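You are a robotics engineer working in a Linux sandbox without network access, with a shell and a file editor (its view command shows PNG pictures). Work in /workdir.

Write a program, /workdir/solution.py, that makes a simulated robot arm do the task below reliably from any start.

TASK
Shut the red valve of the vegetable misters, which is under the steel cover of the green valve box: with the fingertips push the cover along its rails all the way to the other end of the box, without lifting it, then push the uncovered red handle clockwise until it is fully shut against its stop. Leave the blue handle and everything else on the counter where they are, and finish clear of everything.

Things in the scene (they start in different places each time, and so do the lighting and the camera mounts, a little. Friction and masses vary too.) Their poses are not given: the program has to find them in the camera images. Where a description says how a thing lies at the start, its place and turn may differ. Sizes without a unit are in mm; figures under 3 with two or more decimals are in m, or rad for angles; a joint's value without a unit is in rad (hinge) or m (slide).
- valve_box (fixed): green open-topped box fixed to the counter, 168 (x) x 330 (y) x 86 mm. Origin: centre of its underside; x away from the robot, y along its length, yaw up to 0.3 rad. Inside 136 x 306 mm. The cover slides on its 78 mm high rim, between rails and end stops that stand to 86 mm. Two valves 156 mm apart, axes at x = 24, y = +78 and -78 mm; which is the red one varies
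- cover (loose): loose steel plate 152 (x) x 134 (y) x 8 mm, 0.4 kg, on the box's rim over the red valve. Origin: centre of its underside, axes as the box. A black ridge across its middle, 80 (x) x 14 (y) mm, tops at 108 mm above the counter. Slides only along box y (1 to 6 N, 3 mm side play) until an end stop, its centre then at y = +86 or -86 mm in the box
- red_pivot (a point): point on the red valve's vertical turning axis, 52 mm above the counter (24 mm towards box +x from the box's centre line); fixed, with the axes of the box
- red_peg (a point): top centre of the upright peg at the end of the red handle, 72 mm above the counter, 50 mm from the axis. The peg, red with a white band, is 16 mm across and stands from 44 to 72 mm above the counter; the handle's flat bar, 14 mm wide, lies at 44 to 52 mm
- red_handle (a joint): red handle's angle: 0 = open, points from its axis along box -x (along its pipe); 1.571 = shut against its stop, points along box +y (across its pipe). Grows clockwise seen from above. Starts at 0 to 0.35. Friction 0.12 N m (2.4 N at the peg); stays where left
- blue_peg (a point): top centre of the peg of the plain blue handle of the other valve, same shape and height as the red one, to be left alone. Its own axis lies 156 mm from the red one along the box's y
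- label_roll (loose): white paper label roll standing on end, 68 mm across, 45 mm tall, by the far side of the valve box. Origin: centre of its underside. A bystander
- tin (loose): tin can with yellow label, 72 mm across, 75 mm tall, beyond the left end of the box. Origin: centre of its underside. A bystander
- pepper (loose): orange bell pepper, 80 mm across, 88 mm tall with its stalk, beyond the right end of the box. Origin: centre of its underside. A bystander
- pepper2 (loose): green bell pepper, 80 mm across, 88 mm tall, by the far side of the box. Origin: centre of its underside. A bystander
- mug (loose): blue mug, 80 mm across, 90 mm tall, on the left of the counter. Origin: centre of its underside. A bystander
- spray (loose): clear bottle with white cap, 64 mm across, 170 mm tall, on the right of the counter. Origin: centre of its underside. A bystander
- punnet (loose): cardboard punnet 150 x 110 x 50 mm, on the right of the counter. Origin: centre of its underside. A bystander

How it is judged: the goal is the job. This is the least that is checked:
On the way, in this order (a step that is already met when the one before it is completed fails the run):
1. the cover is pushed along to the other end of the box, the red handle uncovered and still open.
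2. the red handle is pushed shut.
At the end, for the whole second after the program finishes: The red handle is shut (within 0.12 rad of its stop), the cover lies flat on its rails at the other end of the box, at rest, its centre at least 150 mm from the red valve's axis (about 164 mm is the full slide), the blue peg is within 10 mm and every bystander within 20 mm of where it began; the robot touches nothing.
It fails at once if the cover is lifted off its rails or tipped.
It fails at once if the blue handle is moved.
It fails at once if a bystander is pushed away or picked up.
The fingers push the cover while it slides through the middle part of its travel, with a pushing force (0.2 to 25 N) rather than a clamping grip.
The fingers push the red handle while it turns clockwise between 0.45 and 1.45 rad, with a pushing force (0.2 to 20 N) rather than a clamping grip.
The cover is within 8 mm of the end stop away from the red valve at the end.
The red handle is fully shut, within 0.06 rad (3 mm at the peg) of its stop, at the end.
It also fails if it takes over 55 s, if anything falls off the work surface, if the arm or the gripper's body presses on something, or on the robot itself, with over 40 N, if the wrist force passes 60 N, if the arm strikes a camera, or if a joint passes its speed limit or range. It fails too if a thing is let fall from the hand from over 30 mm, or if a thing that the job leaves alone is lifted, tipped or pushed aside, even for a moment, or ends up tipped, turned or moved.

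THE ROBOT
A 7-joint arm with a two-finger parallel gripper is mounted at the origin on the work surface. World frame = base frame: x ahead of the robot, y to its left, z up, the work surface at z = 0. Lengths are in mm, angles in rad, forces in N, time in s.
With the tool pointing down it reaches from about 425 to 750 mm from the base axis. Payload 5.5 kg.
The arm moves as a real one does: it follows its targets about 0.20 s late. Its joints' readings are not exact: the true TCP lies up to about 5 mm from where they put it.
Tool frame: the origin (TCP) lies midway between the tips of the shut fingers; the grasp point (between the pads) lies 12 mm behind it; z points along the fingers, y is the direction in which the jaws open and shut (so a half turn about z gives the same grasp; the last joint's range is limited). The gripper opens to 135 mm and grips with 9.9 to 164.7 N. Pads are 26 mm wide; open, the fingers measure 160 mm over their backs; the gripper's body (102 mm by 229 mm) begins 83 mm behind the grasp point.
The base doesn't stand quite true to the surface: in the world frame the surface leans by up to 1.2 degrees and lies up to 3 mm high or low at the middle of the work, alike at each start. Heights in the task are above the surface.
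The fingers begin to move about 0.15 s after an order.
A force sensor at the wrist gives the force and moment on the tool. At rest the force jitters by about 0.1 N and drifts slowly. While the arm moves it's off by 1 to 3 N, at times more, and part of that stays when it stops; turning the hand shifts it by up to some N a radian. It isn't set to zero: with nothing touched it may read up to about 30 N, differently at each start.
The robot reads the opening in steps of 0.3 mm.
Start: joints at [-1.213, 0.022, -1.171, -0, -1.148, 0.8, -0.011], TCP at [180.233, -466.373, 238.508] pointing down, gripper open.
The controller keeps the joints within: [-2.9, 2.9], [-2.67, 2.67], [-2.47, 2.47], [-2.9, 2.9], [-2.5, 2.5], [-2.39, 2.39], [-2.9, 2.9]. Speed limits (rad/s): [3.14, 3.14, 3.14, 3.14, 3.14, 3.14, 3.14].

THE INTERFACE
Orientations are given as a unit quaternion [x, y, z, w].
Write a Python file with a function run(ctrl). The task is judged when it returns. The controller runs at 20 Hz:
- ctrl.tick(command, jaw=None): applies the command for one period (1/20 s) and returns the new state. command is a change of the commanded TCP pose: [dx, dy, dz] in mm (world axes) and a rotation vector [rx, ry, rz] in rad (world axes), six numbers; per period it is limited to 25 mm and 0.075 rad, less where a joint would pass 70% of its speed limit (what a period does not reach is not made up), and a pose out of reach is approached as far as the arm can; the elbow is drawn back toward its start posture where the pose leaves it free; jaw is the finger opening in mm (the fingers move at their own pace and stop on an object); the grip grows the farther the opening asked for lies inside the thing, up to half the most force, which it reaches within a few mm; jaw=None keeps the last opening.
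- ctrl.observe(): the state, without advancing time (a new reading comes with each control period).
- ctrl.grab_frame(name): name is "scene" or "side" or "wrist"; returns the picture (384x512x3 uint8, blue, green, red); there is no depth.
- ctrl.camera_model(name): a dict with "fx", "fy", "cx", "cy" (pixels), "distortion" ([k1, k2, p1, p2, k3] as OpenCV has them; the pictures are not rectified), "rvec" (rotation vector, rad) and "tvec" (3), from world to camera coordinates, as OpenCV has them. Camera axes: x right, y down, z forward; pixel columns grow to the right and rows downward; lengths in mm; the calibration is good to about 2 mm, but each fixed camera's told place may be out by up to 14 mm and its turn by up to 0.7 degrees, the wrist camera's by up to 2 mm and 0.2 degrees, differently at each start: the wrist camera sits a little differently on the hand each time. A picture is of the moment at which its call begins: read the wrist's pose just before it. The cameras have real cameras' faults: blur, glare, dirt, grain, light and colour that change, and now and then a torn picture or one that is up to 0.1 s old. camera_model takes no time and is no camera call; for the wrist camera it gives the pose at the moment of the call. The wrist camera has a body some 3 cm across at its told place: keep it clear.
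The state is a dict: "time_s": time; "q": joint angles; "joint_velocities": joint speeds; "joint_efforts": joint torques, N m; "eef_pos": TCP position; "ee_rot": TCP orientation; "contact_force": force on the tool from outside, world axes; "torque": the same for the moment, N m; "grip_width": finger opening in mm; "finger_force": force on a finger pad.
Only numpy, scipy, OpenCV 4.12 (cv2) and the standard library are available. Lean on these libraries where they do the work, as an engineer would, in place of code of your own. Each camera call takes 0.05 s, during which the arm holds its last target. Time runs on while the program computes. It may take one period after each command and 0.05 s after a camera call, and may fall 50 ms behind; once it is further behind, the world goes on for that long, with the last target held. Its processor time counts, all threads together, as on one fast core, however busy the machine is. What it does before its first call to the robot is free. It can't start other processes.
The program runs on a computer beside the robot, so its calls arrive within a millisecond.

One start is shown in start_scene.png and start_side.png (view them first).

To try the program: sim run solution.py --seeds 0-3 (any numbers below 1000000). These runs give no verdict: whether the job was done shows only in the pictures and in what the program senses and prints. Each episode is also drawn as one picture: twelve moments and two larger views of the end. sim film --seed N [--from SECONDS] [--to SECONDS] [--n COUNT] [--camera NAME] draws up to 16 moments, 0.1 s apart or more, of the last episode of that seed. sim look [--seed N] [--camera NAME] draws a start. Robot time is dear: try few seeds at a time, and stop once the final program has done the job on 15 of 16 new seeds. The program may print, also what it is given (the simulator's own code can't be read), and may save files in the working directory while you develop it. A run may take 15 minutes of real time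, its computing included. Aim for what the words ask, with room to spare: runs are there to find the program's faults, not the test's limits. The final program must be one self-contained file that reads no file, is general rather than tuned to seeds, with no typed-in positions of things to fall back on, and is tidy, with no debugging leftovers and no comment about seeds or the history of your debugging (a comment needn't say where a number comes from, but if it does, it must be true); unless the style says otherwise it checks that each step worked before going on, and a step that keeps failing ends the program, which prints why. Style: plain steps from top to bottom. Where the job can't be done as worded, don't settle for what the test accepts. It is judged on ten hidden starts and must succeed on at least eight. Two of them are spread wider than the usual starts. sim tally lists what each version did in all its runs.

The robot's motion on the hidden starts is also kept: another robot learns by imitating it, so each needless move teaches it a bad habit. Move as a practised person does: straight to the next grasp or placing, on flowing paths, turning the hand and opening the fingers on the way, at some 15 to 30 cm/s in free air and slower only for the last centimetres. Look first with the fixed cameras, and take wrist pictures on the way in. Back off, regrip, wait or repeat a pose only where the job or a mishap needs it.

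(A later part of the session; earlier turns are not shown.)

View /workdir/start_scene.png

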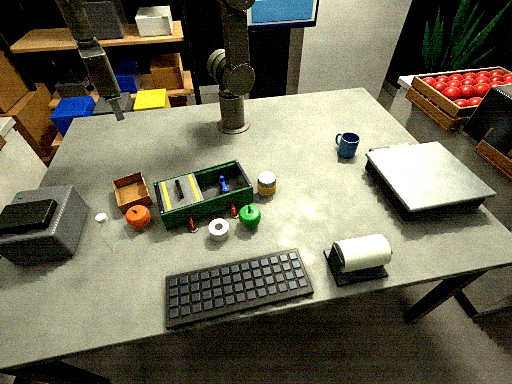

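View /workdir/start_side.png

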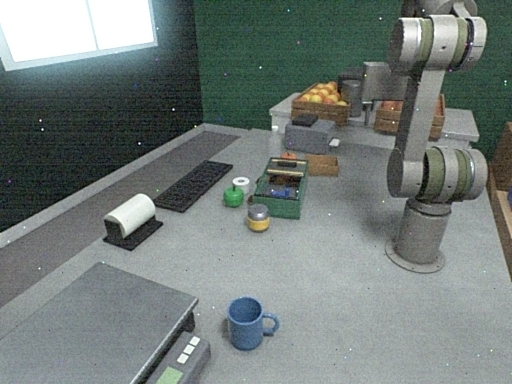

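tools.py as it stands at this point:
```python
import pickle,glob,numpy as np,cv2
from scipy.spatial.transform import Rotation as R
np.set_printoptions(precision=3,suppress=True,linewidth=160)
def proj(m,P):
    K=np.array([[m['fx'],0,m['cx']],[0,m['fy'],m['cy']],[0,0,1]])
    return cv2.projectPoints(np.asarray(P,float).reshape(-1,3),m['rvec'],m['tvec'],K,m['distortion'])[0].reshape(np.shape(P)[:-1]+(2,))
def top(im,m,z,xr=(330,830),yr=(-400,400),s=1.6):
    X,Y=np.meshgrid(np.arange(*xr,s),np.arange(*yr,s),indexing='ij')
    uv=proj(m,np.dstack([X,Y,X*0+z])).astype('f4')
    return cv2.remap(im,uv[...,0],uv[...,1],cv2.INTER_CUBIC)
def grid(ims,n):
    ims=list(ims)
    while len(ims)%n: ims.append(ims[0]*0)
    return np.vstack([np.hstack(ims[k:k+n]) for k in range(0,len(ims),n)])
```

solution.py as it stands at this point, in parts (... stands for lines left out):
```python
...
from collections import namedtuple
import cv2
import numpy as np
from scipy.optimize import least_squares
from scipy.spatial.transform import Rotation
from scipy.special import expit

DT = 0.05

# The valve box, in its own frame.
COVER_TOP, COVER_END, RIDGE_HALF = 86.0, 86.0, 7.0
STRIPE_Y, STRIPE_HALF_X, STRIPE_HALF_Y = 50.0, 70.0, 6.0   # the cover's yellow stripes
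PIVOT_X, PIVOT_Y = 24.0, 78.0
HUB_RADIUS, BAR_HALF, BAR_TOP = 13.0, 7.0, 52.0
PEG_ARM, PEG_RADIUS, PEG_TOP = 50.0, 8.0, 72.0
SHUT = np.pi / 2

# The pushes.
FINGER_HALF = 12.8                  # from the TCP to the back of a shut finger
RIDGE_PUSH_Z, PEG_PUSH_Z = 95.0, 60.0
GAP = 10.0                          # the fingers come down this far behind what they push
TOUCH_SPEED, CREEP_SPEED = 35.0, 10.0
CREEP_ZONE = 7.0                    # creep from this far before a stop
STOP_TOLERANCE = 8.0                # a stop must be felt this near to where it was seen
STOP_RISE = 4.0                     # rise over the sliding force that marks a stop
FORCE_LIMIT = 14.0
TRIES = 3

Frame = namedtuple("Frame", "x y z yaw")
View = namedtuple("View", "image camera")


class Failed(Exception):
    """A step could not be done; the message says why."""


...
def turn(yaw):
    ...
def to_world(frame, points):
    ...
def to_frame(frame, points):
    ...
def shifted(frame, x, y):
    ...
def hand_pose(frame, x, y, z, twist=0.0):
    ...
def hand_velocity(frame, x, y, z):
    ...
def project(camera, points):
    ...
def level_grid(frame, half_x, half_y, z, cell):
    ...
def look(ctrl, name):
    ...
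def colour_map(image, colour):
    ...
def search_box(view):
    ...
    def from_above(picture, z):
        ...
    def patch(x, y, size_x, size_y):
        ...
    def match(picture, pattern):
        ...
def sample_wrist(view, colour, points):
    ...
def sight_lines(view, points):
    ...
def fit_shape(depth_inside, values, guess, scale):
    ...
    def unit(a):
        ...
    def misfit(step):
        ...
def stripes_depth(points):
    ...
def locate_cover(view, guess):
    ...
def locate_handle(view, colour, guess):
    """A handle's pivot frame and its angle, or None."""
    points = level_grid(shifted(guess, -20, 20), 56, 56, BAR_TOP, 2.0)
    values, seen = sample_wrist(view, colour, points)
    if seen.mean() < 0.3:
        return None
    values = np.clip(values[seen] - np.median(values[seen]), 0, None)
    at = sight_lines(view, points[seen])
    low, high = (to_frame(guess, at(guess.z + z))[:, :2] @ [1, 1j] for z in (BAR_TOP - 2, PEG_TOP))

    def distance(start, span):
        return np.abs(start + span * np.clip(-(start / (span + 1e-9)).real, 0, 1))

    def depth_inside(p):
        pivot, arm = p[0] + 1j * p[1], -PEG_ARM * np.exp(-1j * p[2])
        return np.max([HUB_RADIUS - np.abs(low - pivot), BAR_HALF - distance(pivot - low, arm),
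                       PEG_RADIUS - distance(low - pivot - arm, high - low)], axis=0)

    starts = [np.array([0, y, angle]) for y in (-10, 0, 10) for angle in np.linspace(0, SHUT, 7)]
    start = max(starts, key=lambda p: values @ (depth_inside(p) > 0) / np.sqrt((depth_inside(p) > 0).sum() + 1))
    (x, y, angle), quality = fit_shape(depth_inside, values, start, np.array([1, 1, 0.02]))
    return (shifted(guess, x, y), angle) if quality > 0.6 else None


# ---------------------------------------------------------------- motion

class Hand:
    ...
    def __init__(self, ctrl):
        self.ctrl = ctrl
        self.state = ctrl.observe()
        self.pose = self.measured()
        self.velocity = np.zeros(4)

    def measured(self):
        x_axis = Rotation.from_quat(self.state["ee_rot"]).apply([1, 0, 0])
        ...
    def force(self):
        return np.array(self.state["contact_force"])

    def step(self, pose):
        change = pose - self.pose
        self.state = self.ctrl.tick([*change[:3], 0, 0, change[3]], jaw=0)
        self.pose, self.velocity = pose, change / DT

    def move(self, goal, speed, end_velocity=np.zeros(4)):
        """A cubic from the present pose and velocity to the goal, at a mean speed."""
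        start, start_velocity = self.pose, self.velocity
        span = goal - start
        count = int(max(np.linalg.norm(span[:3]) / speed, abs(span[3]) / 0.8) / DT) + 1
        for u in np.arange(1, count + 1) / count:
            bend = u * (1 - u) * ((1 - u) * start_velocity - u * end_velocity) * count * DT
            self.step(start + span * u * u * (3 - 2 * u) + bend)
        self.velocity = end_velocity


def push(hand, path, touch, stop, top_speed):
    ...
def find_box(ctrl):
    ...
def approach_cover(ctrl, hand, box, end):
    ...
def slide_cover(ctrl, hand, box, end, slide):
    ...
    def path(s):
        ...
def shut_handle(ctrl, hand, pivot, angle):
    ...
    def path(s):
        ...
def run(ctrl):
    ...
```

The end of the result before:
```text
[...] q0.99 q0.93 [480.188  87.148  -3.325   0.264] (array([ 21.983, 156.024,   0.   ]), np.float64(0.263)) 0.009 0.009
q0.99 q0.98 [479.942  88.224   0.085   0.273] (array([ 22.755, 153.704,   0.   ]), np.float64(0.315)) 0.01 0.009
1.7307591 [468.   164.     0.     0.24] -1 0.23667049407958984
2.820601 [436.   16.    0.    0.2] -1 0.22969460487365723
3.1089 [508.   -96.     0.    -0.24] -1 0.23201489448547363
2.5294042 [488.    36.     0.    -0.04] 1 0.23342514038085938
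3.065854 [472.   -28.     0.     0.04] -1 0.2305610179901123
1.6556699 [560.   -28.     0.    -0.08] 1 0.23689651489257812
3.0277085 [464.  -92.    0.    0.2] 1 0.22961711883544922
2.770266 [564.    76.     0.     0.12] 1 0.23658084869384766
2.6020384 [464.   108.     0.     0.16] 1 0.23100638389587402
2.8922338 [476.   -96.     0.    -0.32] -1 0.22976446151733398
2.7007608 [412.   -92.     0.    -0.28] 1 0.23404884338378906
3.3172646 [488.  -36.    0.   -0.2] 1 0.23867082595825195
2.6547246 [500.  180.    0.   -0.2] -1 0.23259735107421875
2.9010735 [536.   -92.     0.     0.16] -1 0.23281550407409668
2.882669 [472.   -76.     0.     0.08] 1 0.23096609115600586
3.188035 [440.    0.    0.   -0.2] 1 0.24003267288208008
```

```bash
cd /workdir; sed -i 's/PEG_PUSH_Z = 95.0, 60.0/PEG_PUSH_Z = 97.0, 60.0/' solution.py; cat solution.py rec.py > dev.py; sim run dev.py --seeds 3-4; cat > show.py <<'E'
from tools import *
import sys
def plot(f):
    L=pickle.load(open(f,'rb'));T=L['ticks']
    t=np.array([s['time_s'] for c,s in T]);P=np.array([s['eef_pos'] for c,s in T]);F=np.array([s['contact_force'] for c,s in T]);F-=F[0]
    V=np.linalg.norm(np.gradient(P,t,axis=0),axis=1)
    im=np.full((520,1600,3),255,'u1')
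    for k in range(20): cv2.line(im,(k*100,0),(k*100,520),(220,)*3);cv2.putText(im,str(k),(k*100,515),0,.4,0)
    for y in range(0,520,40): cv2.line(im,(0,y),(1600,y),(220,)*3)
    def ln(y,c): cv2.polylines(im,[np.c_[t*100,y].astype('i4')],False,c,1,cv2.LINE_AA)
    for i,c in enumerate([(0,0,255),(0,160,0),(255,0,0)]): ln(120-F[:,i]*8,c)
    ln(520-V*.8,(0,0,0));ln(520-P[:,2]*.8,(255,0,255))
    return im,[v[3] for v in L['views'] if v[0]=='wrist']
fs=sorted(glob.glob('d/r_*'))[-int(sys.argv[1]):]
r=[plot(f) for f in fs]
cv2.imwrite('m.png',np.vstack([a for a,b in r]))
n=max(len(b) for a,b in r)
cv2.imwrite('w.png',grid([i[:310] for a,b in r for i in b+[b[0]*0]*(n-len(b))],n))
E
python3 show.py 2
```

View /workdir/m.png

View /workdir/w.png

```text
seed 3: ran (14.88 s, 0.23 s of it while the program computed)
  peaks (forces smoothed over 0.04 s; joint_speed as a share of its limit): {'wrist_N': 13.49, 'joint_speed': 0.39}
  printed:
    cover Frame(x=np.float64(464.3723268675454), y=np.float64(-36.261225183071204), z=np.float64(-1.8026008123300232), yaw=np.float64(0.042480203808122716)) -72.25012947950228 89.16663589310632
    [ 0.1382472  88.6098085  -1.44902468] (array([ 27.4099809 , -78.48930161,   0.        ]), np.float64(0.17734802837044272))
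    handle 77.9176127087337 (array([ 1.91092898, -2.52212397,  0.        ]), np.float64(1.572574667100936))
    log 1799225368069604628
seed 4: ran (15.23 s, 0.23 s of it while the program computed)
  peaks (forces smoothed over 0.04 s; joint_speed as a share of its limit): {'wrist_N': 17.02, 'joint_speed': 0.38}
  printed:
    cover Frame(x=np.float64(510.69871047745903), y=np.float64(34.91301127809426), z=np.float64(-5.5034609851779805), yaw=np.float64(-0.07536599776682316)) 74.24134619164471 84.40011476540138
    [ -0.76873441 -84.51468847   3.88260351] (array([21.8192355 , 78.05904596,  0.        ]), np.float64(0.0015918111039687649))
    handle 76.77412761263102 (array([-0.63733221, -4.18882473,  0.        ]), np.float64(1.5638767788105443))
    log 1799225368444987516
seed 3 drawn, picture: /workdir/pics/film_22_3.png
seed 4 drawn, picture: /workdir/pics/film_22_4.png
2 run
```

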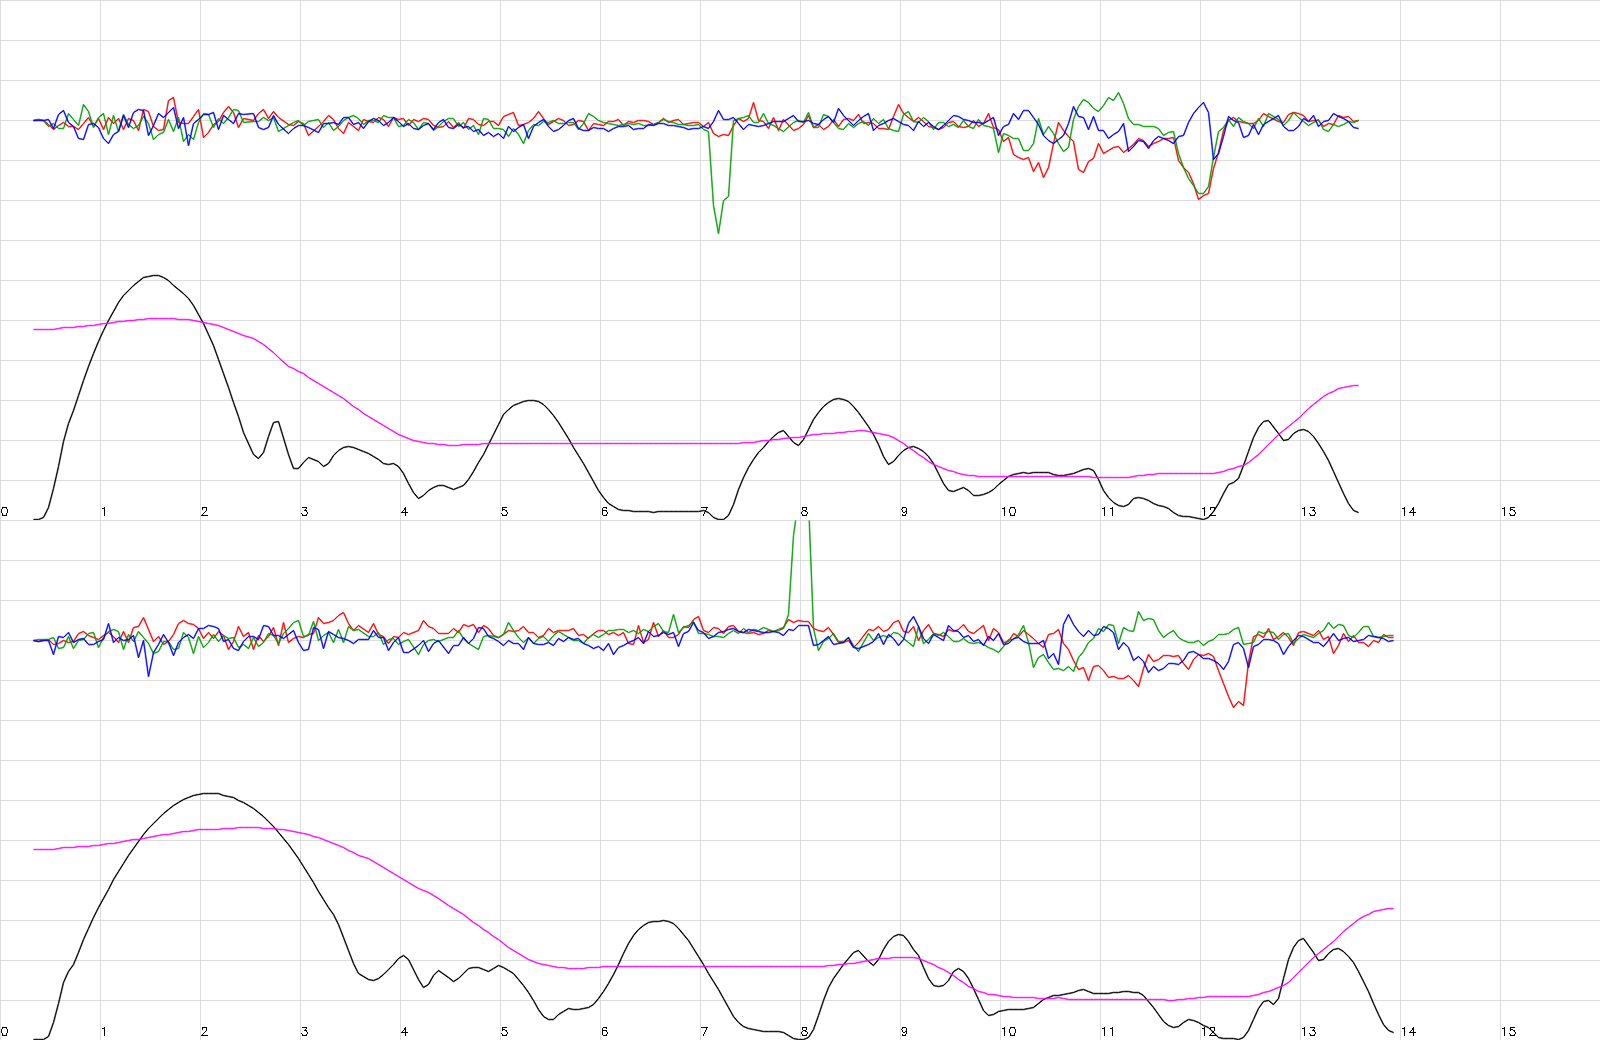

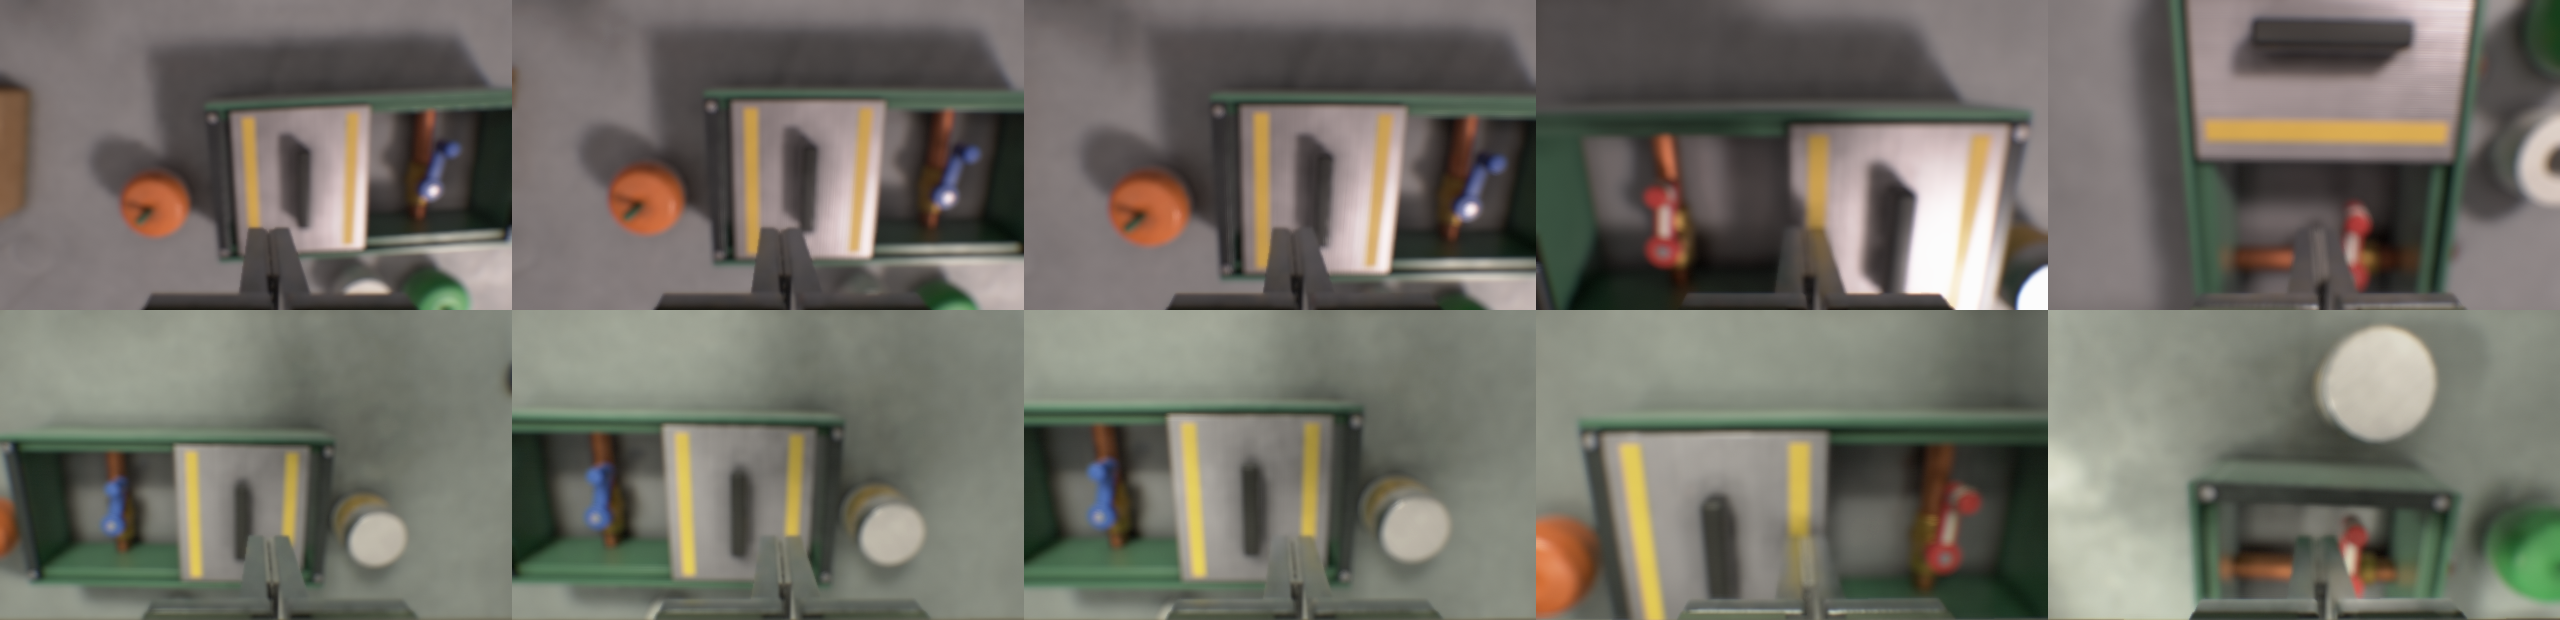

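```bash
cd /workdir; python3 -c "
from tools import *
from solution import *
import solution as S
ims=[]
for f in sorted(glob.glob('d/p0_*')):
  D=pickle.load(open(f,'rb'));m=D['scene'][1];im=D['scene'][0][0];r=search_box(View(im,m))
  T=top(im,m,165,(300,800),(-560,60),1.6)
  for tw in (0,.4,.8):
    a=tw-.2;c=to_world(r[1],[24-50*np.cos(a)-21*np.sin(a),-78+50*np.sin(a)-21*np.cos(a),0])
    P=to_world(Frame(*c,r[1].yaw-a),[[-51,-115,0],[51,-115,0],[51,115,0],[-51,115,0]])[:,:2]
    cv2.polylines(T,[((P-[300,-560])/1.6)[:,::-1].astype('i4')],True,(0,0,255))
  ims.append(T)
cv2.imwrite('m.png',grid(ims,4))
ims=[]
for f in sorted(glob.glob('d/r_*')):
  L=pickle.load(open(f,'rb'))
  for v in L['views'][-2:]:
    im=v[3];ims+=[im,cv2.cvtColor((colour_map(im,'red')*300).clip(0,255).astype('u1'),8)]
cv2.imwrite('w.png',grid(ims,4))
"
```

View /workdir/m.png

View /workdir/w.png

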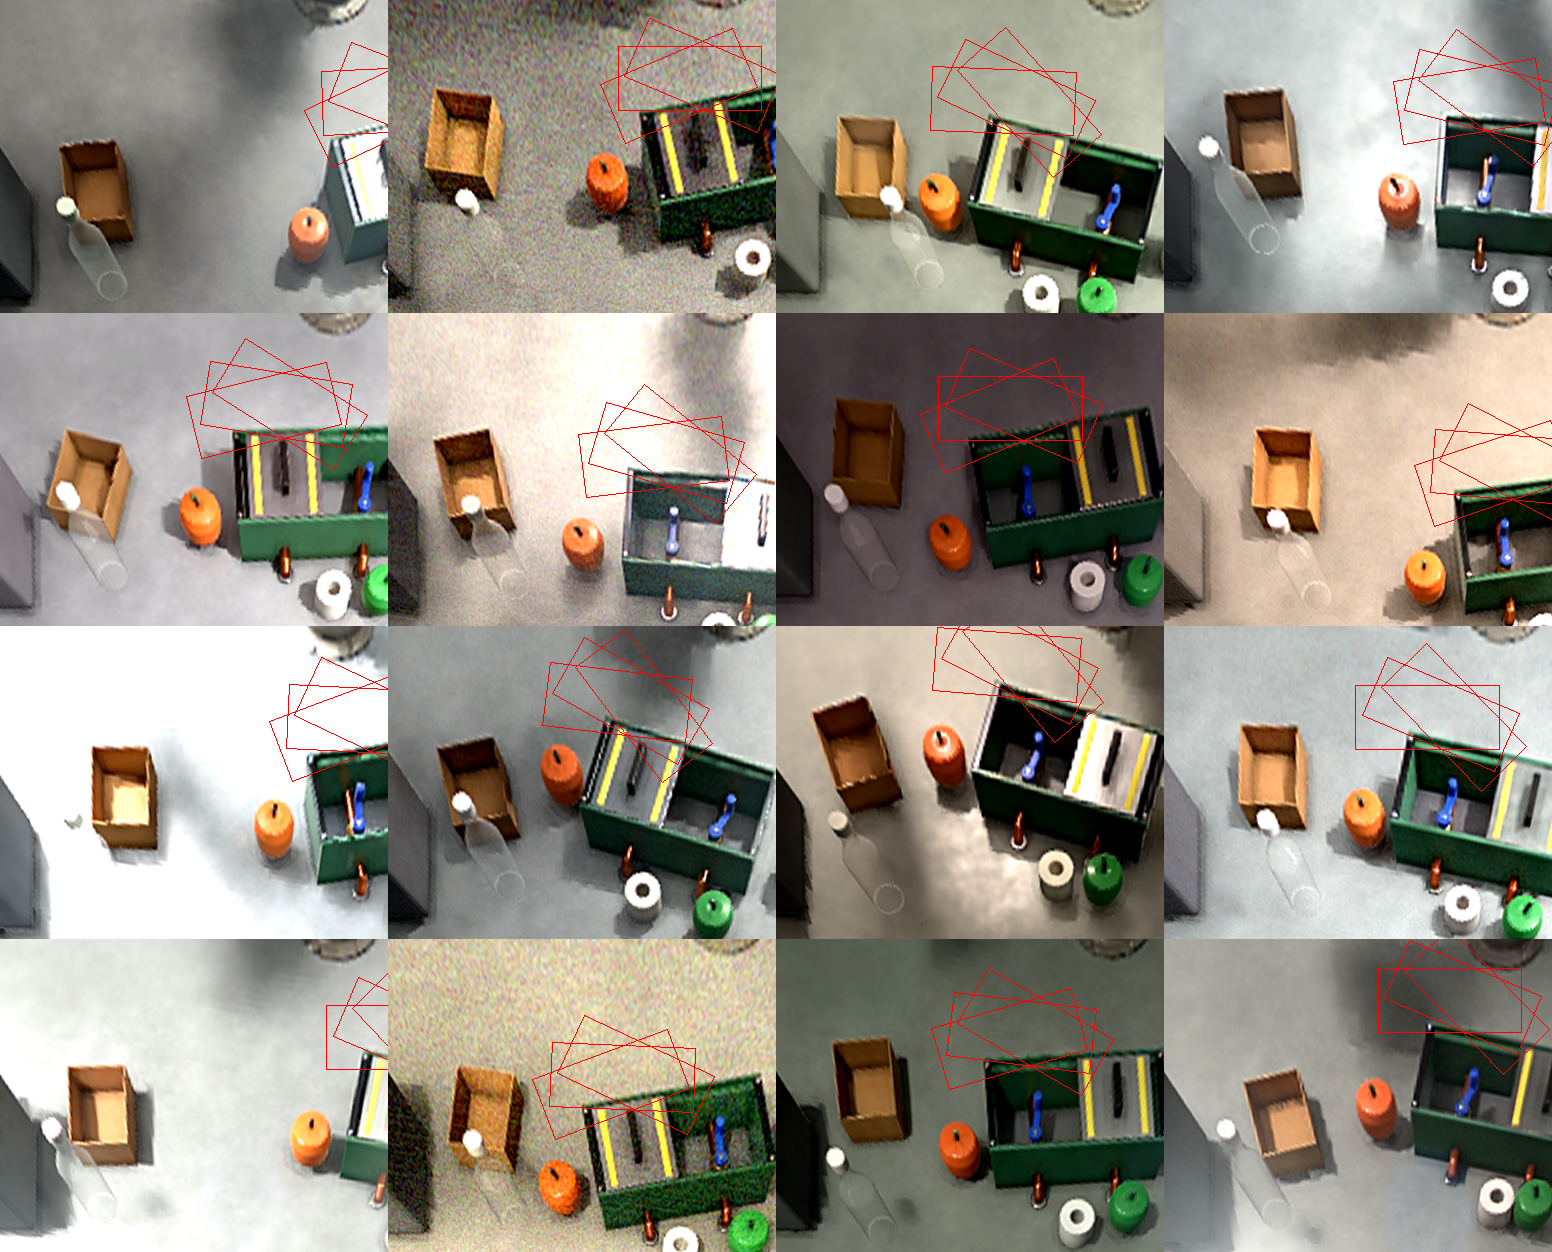

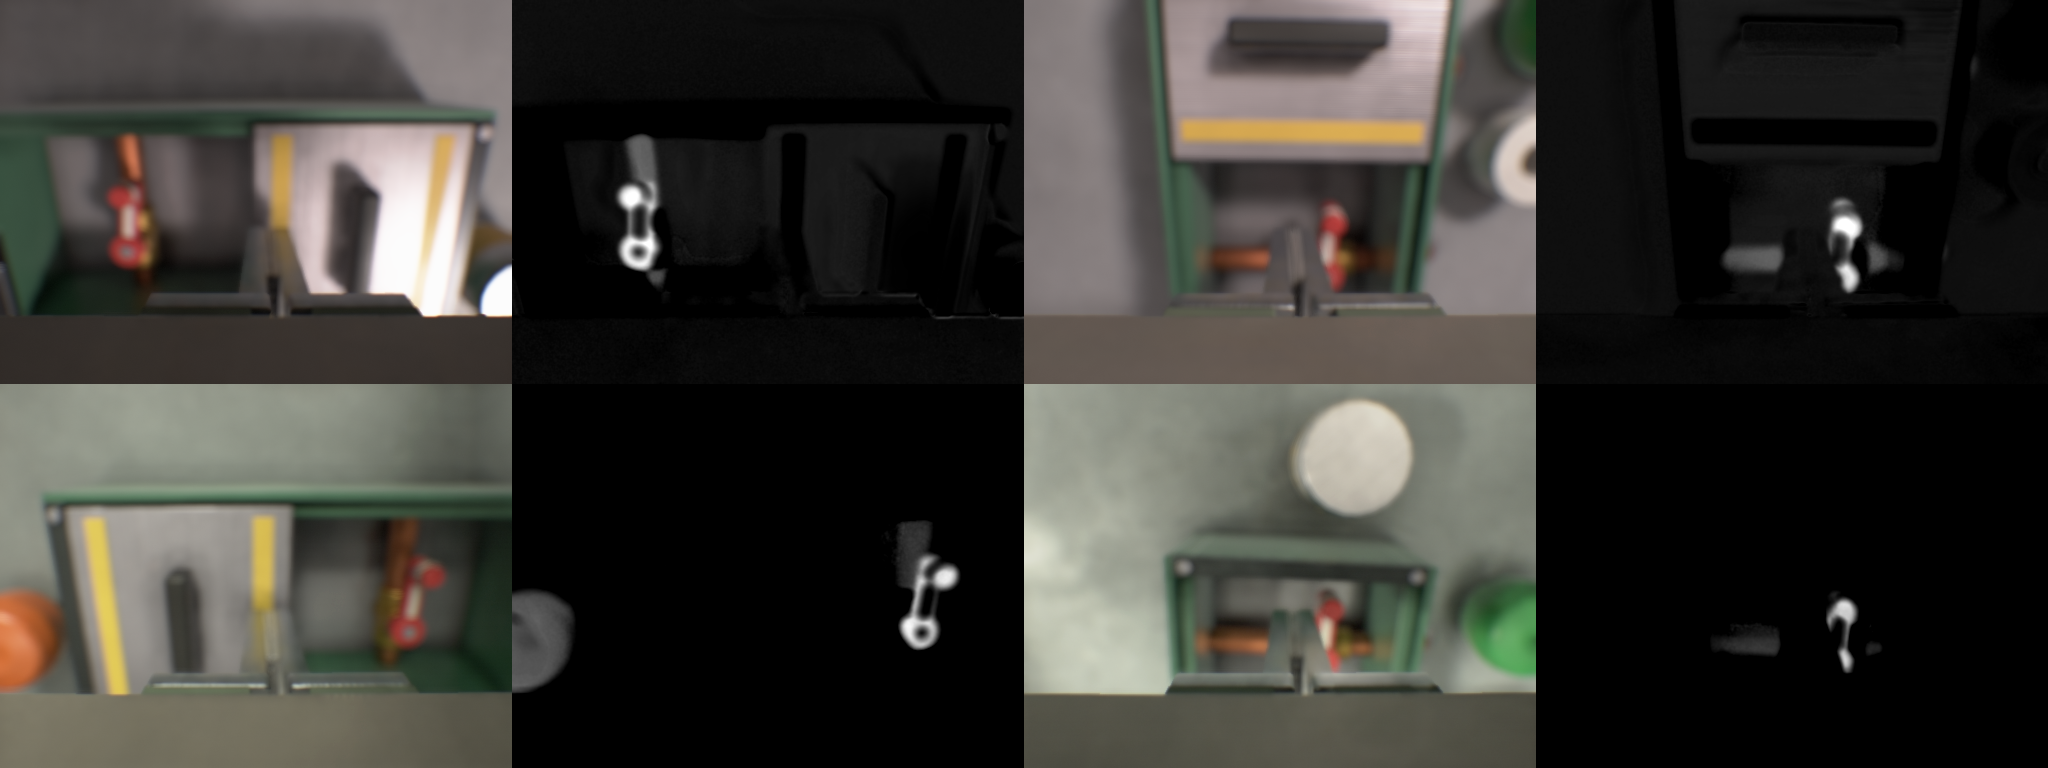

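```bash
cd /workdir; python3 - <<'E'
s=open('solution.py').read()
def rep(a,b):
    global s
    assert s.count(a)==1,a
    s=s.replace(a,b)
rep('HUB_RADIUS, BAR_HALF, BAR_TOP = 13.0, 7.0, 52.0','HUB_RADIUS, SCREW_RADIUS, BAR_HALF, BAR_TOP = 13.0, 4.0, 7.0, 52.0')
rep('''GAP = 10.0 ''','''GAP = 12.0 ''')
rep('35.0, 10.0','35.0, 8.0')
rep('''FORCE_LIMIT = 14.0
''','''PUSH_LIMIT = 14.0                   # no push goes on against more than this
BUMP_LIMIT = 25.0                   # no free move goes on against more than this
''')
rep('''        return np.max([HUB_RADIUS - np.abs(low - pivot), BAR_HALF - distance(pivot - low, arm),
                       PEG_RADIUS - distance(low - pivot - arm, high - low)], axis=0)
''','''        hub = np.minimum(HUB_RADIUS - np.abs(low - pivot), np.abs(low - pivot) - SCREW_RADIUS)
        if colour == "red":         # its bar and the side of its peg are partly white
            return np.maximum(hub, PEG_RADIUS - np.abs(high - pivot - arm))
        return np.max([hub, BAR_HALF - distance(pivot + arm / 4 - low, arm * 3 / 4),
                       PEG_RADIUS - distance(low - pivot - arm, high - low)], axis=0)
''')
rep('''    starts = [np.array([0, y, angle]) for y in (-10, 0, 10) for angle in np.linspace(0, SHUT, 7)]
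    start = max(starts, key=lambda p: values @ (depth_inside(p) > 0) / np.sqrt((depth_inside(p) > 0).sum() + 1))
    (x, y, angle), quality = fit_shape(depth_inside, values, start, np.array([1, 1, 0.02]))
''','''    def overlap(p):
        inside = depth_inside(p) > 0
        return values[inside].sum() / np.sqrt(inside.sum() + 1)

    starts = [np.array([0, y, angle]) for y in (-14, -7, 0, 7, 14) for angle in np.linspace(0, SHUT, 11)]
    (x, y, angle), quality = fit_shape(depth_inside, values, max(starts, key=overlap), np.array([1, 1, 0.02]))
''')
s=s[:s.index('    def move(self')]+'''    def move(self, goal, speed, end_velocity=np.zeros(4), guarded=True):
        """A cubic from the present pose and velocity to the goal, at a mean speed."""
        start, start_velocity, span = self.pose, self.velocity, goal - self.pose
        count = int(max(np.linalg.norm(span[:3]) / speed, abs(span[3]) / 0.8) / DT) + 1
        for u in np.arange(1, count + 1) / count:
            bend = u * (1 - u) * ((1 - u) * start_velocity - u * end_velocity) * count * DT
            self.step(start + span * u * u * (3 - 2 * u) + bend)
            if guarded and np.linalg.norm(self.force() - self.free_force) > BUMP_LIMIT:
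                self.step(self.measured())
                self.velocity = np.zeros(4)
                raise Failed("the hand bumped into something")
        self.velocity = end_velocity

    def rise(self, height):
        self.move(self.pose + [0, 0, height, 0], 110, guarded=False)


def push(hand, path, touch, stop, top_speed):
    """Come down behind a thing and push it along path(s) -> (hand pose, direction) to its stop.

    The thing is expected at s = touch and its stop at s = stop. The hand ends just off the thing.
    Returns the s at which the thing would go no farther, or None if no stop was felt.
    """
    s = touch - GAP
    lead_in, direction = path(s)
    hand.move(lead_in, 80, np.append(direction * TOUCH_SPEED, 0))
    zero, sliding, blocked = hand.force(), [], False
    while not blocked and s < stop + STOP_TOLERANCE + 3:
        speed_up = np.sqrt(TOUCH_SPEED ** 2 + 700 * max(s - touch - 4, 0))
        slow_down = np.sqrt(CREEP_SPEED ** 2 + 400 * max(stop - CREEP_ZONE - s, 0))
        s += min(speed_up, top_speed, slow_down) * DT
        pose, direction = path(s)
        hand.step(pose)
        reached = s - (pose - hand.measured())[:3] @ direction
        force = (zero - hand.force()) @ direction
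        limit = PUSH_LIMIT
        if reached < stop - CREEP_ZONE:
            sliding.append(force)
        elif sliding:
            limit = min(limit, np.median(sliding[-8:]) + STOP_RISE)
        blocked = force > limit
    hand.step(path(reached - 3)[0])
    hand.velocity = np.append(-direction * TOUCH_SPEED, 0)
    return reached if blocked else None


# ---------------------------------------------------------------- the steps

def find_box(ctrl):
    """The box and the end its cover is at, from the fixed camera facing the robot."""
    for _ in range(TRIES):
        score, box, end = search_box(look(ctrl, "scene"))
        if score > 1.2:
            return box, end
    raise Failed("the scene camera does not show the valve box")


def approach_cover(ctrl, hand, box, end):
    """Swing over and down towards the cover, measuring on the way.

    Returns the box and the cover's y in it. The blue valve places the box along its length.
    """
    cover = shifted(box, 0, end * PIVOT_Y)
    behind = end * (RIDGE_HALF + FINGER_HALF + GAP)
    down = hand_velocity(box, 0, 0, -120)
    covers, slides = [], []
    for _ in range(TRIES):
        hand.move(hand_pose(cover, 0, behind, 220), 210, down)
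        for pictures_left in (3, 2, 1):
            view = look(ctrl, "wrist")
            seen = locate_cover(view, cover)
            if seen:
                covers.append(seen)
                cover = Frame(*np.median(covers, axis=0))
                blue = locate_handle(view, "blue", shifted(seen, PIVOT_X, -end * 2 * PIVOT_Y))
                if blue:
                    slides.append(-end * PIVOT_Y - to_frame(seen, blue.pivot[:3])[1])
            rest = (hand_pose(cover, 0, behind, 135) - hand.pose) / pictures_left
            onward = rest * 120 / np.linalg.norm(rest[:3]) if pictures_left > 1 else down * 0.8
            hand.move(hand.pose + rest, 135, onward)
        if len(covers) >= 2 and slides:
            slide = np.median(slides)
            return shifted(cover, 0, -slide), slide
    raise Failed("the wrist camera does not show the cover and the blue handle")


def see_cover_and_red(ctrl, box, end):
    """The cover's y in the box, measured from the red valve, and the red handle's angle."""
    for _ in range(TRIES):
        view = look(ctrl, "wrist")
        cover = locate_cover(view, shifted(box, 0, -end * COVER_END))
        red = locate_handle(view, "red", shifted(box, PIVOT_X, end * PIVOT_Y))
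        if cover and red:
            return end * PIVOT_Y + to_frame(red.pivot, cover[:3])[1], red.angle
    raise Failed("after the push the wrist camera does not show the cover and the red handle")


def slide_cover(ctrl, hand, box, end, slide):
    """Push the cover by its ridge to the far end stop.

    Returns the box, corrected by where that stop was felt, and the red handle's angle.
    """
    def path(s):
        return (hand_pose(box, 0, end * (RIDGE_HALF + FINGER_HALF - s), RIDGE_PUSH_Z),
                turn(box.yaw) @ [0, -end, 0])

    for _ in range(TRIES):
        reached = push(hand, path, -end * slide, COVER_END, 170)
        felt = reached is not None and abs(reached - COVER_END) < STOP_TOLERANCE
        if not felt:
            hand.move(hand.pose + hand_velocity(box, 0, end * 10, 25), 80)
        hand.move(hand_pose(box, -8, -end * 5, 112), 110, hand_velocity(box, -20, end * 150, 0))
        slide, angle = see_cover_and_red(ctrl, box, end)
        if felt and -end * slide > COVER_END - 6:
            return shifted(box, 0, -end * (reached - COVER_END)), angle
        hand.move(path(-end * slide - GAP)[0] + [0, 0, 25, 0], 110)
    raise Failed("the cover does not reach its end stop")


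def see_red(ctrl, pivot):
    """The red handle's angle."""
    for _ in range(TRIES):
        red = locate_handle(look(ctrl, "wrist"), "red", pivot)
        if red:
            return red.angle
    raise Failed("after the push the wrist camera does not show the red handle")


def shut_handle(ctrl, hand, pivot, angle):
    """Push the red peg round to its stop, the hand turning with it, and lift out of the box."""
    def path(s):
        a = s / PEG_ARM
        outward, forward = np.array([-np.cos(a), np.sin(a), 0]), np.array([np.sin(a), np.cos(a), 0])
        x, y, _ = PEG_ARM * outward - (PEG_RADIUS + FINGER_HALF) * forward
        return hand_pose(pivot, x, y, PEG_PUSH_Z, a), turn(pivot.yaw) @ forward

    stop = SHUT * PEG_ARM
    for _ in range(TRIES):
        touch = np.clip(angle, 0, SHUT) * PEG_ARM
        hand.move(path(touch - GAP)[0] + [0, 0, 36, 0], 140, hand_velocity(pivot, 0, 0, -80))
        reached = push(hand, path, touch, stop, 60)
        felt = reached is not None and abs(reached - stop) < STOP_TOLERANCE
        hand.move(hand.pose + hand_velocity(pivot, -22, 0, 65), 110, hand_velocity(pivot, -20, 0, 130))
        angle = see_red(ctrl, pivot)
        if felt and angle > SHUT - 0.08:
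            return
    raise Failed("the red handle does not reach its stop")


def run(ctrl):
    cv2.setNumThreads(1)
    hand = Hand(ctrl)
    try:
        box, end = find_box(ctrl)
        box, slide = approach_cover(ctrl, hand, box, end)
        box, angle = slide_cover(ctrl, hand, box, end, slide)
        shut_handle(ctrl, hand, shifted(box, PIVOT_X, end * PIVOT_Y), angle)
        print("Done: the cover is at the other end and the red valve is shut.")
    except Failed as reason:
        print(f"Stopped: {reason}.")
    hand.rise(60)
'''
rep('''        self.velocity = np.zeros(4)

    def measured''','''        self.velocity = np.zeros(4)
        self.free_force = self.force()

    def measured''')
rep('return (shifted(guess, x, y), angle) if','return Handle(shifted(guess, x, y), angle) if')
rep('''View = named''','''Handle = namedtuple("Handle", "pivot angle")
View = named''')
open('solution.py','w').write(s)
E
cat >> rec.py <<'E'
def _wrap(name,fmt):
    f=globals()[name]
    def g(*a):
        r=f(*a);print(fmt(a,r),end=' | ');return r
    globals()[name]=g
_f=lambda v:np.round(np.array(v,float),2).tolist()
_wrap('fit_shape',lambda a,r:'%s q%.2f'%(_f(r[0]),r[1]))
_wrap('search_box',lambda a,r:'S%.2f %s %d'%(r[0],_f(r[1]),r[2]))
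_wrap('push',lambda a,r:'\nPUSH touch %.1f stop %s'%(a[2],r and round(r-a[3],1)))
_wrap('see_cover_and_red',lambda a,r:'SEE %s'%_f(r))
E
cat solution.py rec.py > dev.py; sim run dev.py --seeds 1-6 | grep -v drawn; python3 show.py 3
```

View /workdir/m.png

```text
seed 1: ran (14.92 s, 0.23 s of it while the program computed)
  peaks (forces smoothed over 0.04 s; joint_speed as a share of its limit): {'wrist_N': 10.94, 'joint_speed': 0.42}
  printed:
    S1.73 [468.0, 164.0, 0.0, 0.24] -1 | [480.49, 87.09, -3.48, 0.26] q0.99 | [-2.04, 0.5, 0.26] q0.95 | [480.23, 87.11, -3.54, 0.27] q0.99 | [-1.78, 0.48, 0.27] q0.94 | [480.42, 87.2, -3.32, 0.26] q0.99 | [-2.2, 0.63, 0.26] q0.94 | 
    PUSH touch -78.5 stop 3.5 | [436.8, 247.48, -5.11, 0.26] q0.99 | [-0.19, 0.17, 0.31] q0.85 | SEE [87.53, 0.31] | 
    PUSH touch 15.6 stop -2.7 | [-3.62, -3.35, 1.57] q0.88 | Done: the cover is at the other end and the red valve is shut.
    log 1799225481651071278
seed 2: ran (13.71 s, 0.21 s of it while the program computed)
  peaks (forces smoothed over 0.04 s; joint_speed as a share of its limit): {'wrist_N': 12.24, 'joint_speed': 0.42}
  printed:
    S3.11 [508.0, -96.0, 0.0, -0.24] -1 | [494.34, -186.56, -0.28, -0.25] q0.99 | [-1.17, 0.56, 0.21] q0.93 | [494.08, -186.46, -0.24, -0.25] q0.99 | [-0.6, 0.58, 0.2] q0.92 | [494.47, -186.76, 0.51, -0.25] q0.94 | [-1.51, 0.72, 0.18] q0.92 | 
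    PUSH touch -78.6 stop -0.0 | [536.5, -27.78, -2.68, -0.26] q0.88 | [-0.0, -1.98, 0.06] q0.78 | SEE [87.67, 0.06] | 
    PUSH touch 2.8 stop -3.1 | [-1.38, -3.96, 1.54] q0.86 | Done: the cover is at the other end and the red valve is shut.
    log 1799225480698262005
seed 3: ran (14.32 s, 0.22 s of it while the program computed)
  peaks (forces smoothed over 0.04 s; joint_speed as a share of its limit): {'wrist_N': 13.79, 'joint_speed': 0.43}
  printed:
    S3.07 [472.0, -28.0, 0.0, 0.04] -1 | [467.49, -108.5, -2.2, 0.04] q0.96 | [-1.22, -4.55, 0.22] q0.91 | [467.12, -108.47, -1.91, 0.04] q0.96 | [-0.84, -4.61, 0.21] q0.91 | [467.04, -108.42, -1.97, 0.04] q0.95 | [-1.12, -4.88, 0.22] q0.90 | 
    PUSH touch -73.4 stop 2.0 | [460.71, 52.36, -3.42, 0.04] q0.84 | [2.81, -1.85, 0.17] q0.85 | SEE [89.41, 0.17] | 
    PUSH touch 8.7 stop -0.3 | [2.12, -3.51, 1.56] q0.86 | Done: the cover is at the other end and the red valve is shut.
    log 1799225480985527298
seed 4: ran (14.37 s, 0.22 s of it while the program computed)
  peaks (forces smoothed over 0.04 s; joint_speed as a share of its limit): {'wrist_N': 10.94, 'joint_speed': 0.41}
  printed:
    S2.53 [488.0, 36.0, 0.0, -0.04] 1 | [516.58, 108.89, -5.63, -0.08] q0.99 | [-0.43, 3.41, 0.26] q0.96 | [516.22, 108.96, -5.49, -0.07] q0.99 | [-0.4, 3.23, 0.26] q0.96 | [516.08, 108.98, -5.36, -0.08] q0.99 | [-0.21, 3.1, 0.26] q0.96 | 
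    PUSH touch -74.8 stop -2.2 | [503.06, -49.28, -1.64, -0.07] q1.00 | [-1.81, 2.4, 0.02] q0.78 | SEE [-86.41, 0.02] | 
    PUSH touch 0.9 stop -1.7 | [-0.95, -2.62, 1.55] q0.88 | Done: the cover is at the other end and the red valve is shut.
    log 1799225481012535336
seed 5: ran (13.97 s, 0.22 s of it while the program computed)
  peaks (forces smoothed over 0.04 s; joint_speed as a share of its limit): {'wrist_N': 12.31, 'joint_speed': 0.43}
  printed:
    S2.82 [436.0, 16.0, 0.0, 0.2] -1 | [455.6, -50.96, -3.25, 0.21] q0.98 | [-0.7, -2.01, 0.02] q0.92 | [455.29, -51.02, -3.19, 0.21] q0.98 | [-0.35, -2.08, 0.03] q0.91 | [455.63, -50.57, -6.8, 0.21] q0.98 | [-0.58, -2.03, 0.02] q0.91 | 
    PUSH touch -76.0 stop -0.7 | [421.28, 106.84, -4.62, 0.21] q0.94 | [-0.68, -2.33, 0.2] q0.85 | SEE [87.85, 0.2] | 
    PUSH touch 10.2 stop -0.6 | [0.89, -1.27, 1.54] q0.86 | Done: the cover is at the other end and the red valve is shut.
    log 1799225489855281109
seed 6: ran (14.26 s, 0.21 s of it while the program computed)
  peaks (forces smoothed over 0.04 s; joint_speed as a share of its limit): {'wrist_N': 11.86, 'joint_speed': 0.41}
  printed:
    S1.66 [560.0, -28.0, 0.0, -0.08] 1 | [567.7, 52.22, -2.62, -0.08] q0.96 | [-0.86, -5.66, -0.0] q0.96 | [567.29, 52.35, -2.37, -0.08] q0.97 | [-0.82, -6.21, 0.01] q0.96 | [567.28, 52.4, -2.19, -0.08] q0.98 | [-0.95, -5.78, 0.01] q0.94 | 
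    PUSH touch -83.8 stop -2.0 | [554.48, -114.26, 2.17, -0.07] q0.98 | [-2.32, 2.48, 0.13] q0.76 | SEE [-85.81, 0.13] | 
    PUSH touch 6.4 stop -2.3 | [-1.18, -2.52, 1.54] q0.89 | Done: the cover is at the other end and the red valve is shut.
    log 1799225490395427677
6 run
```

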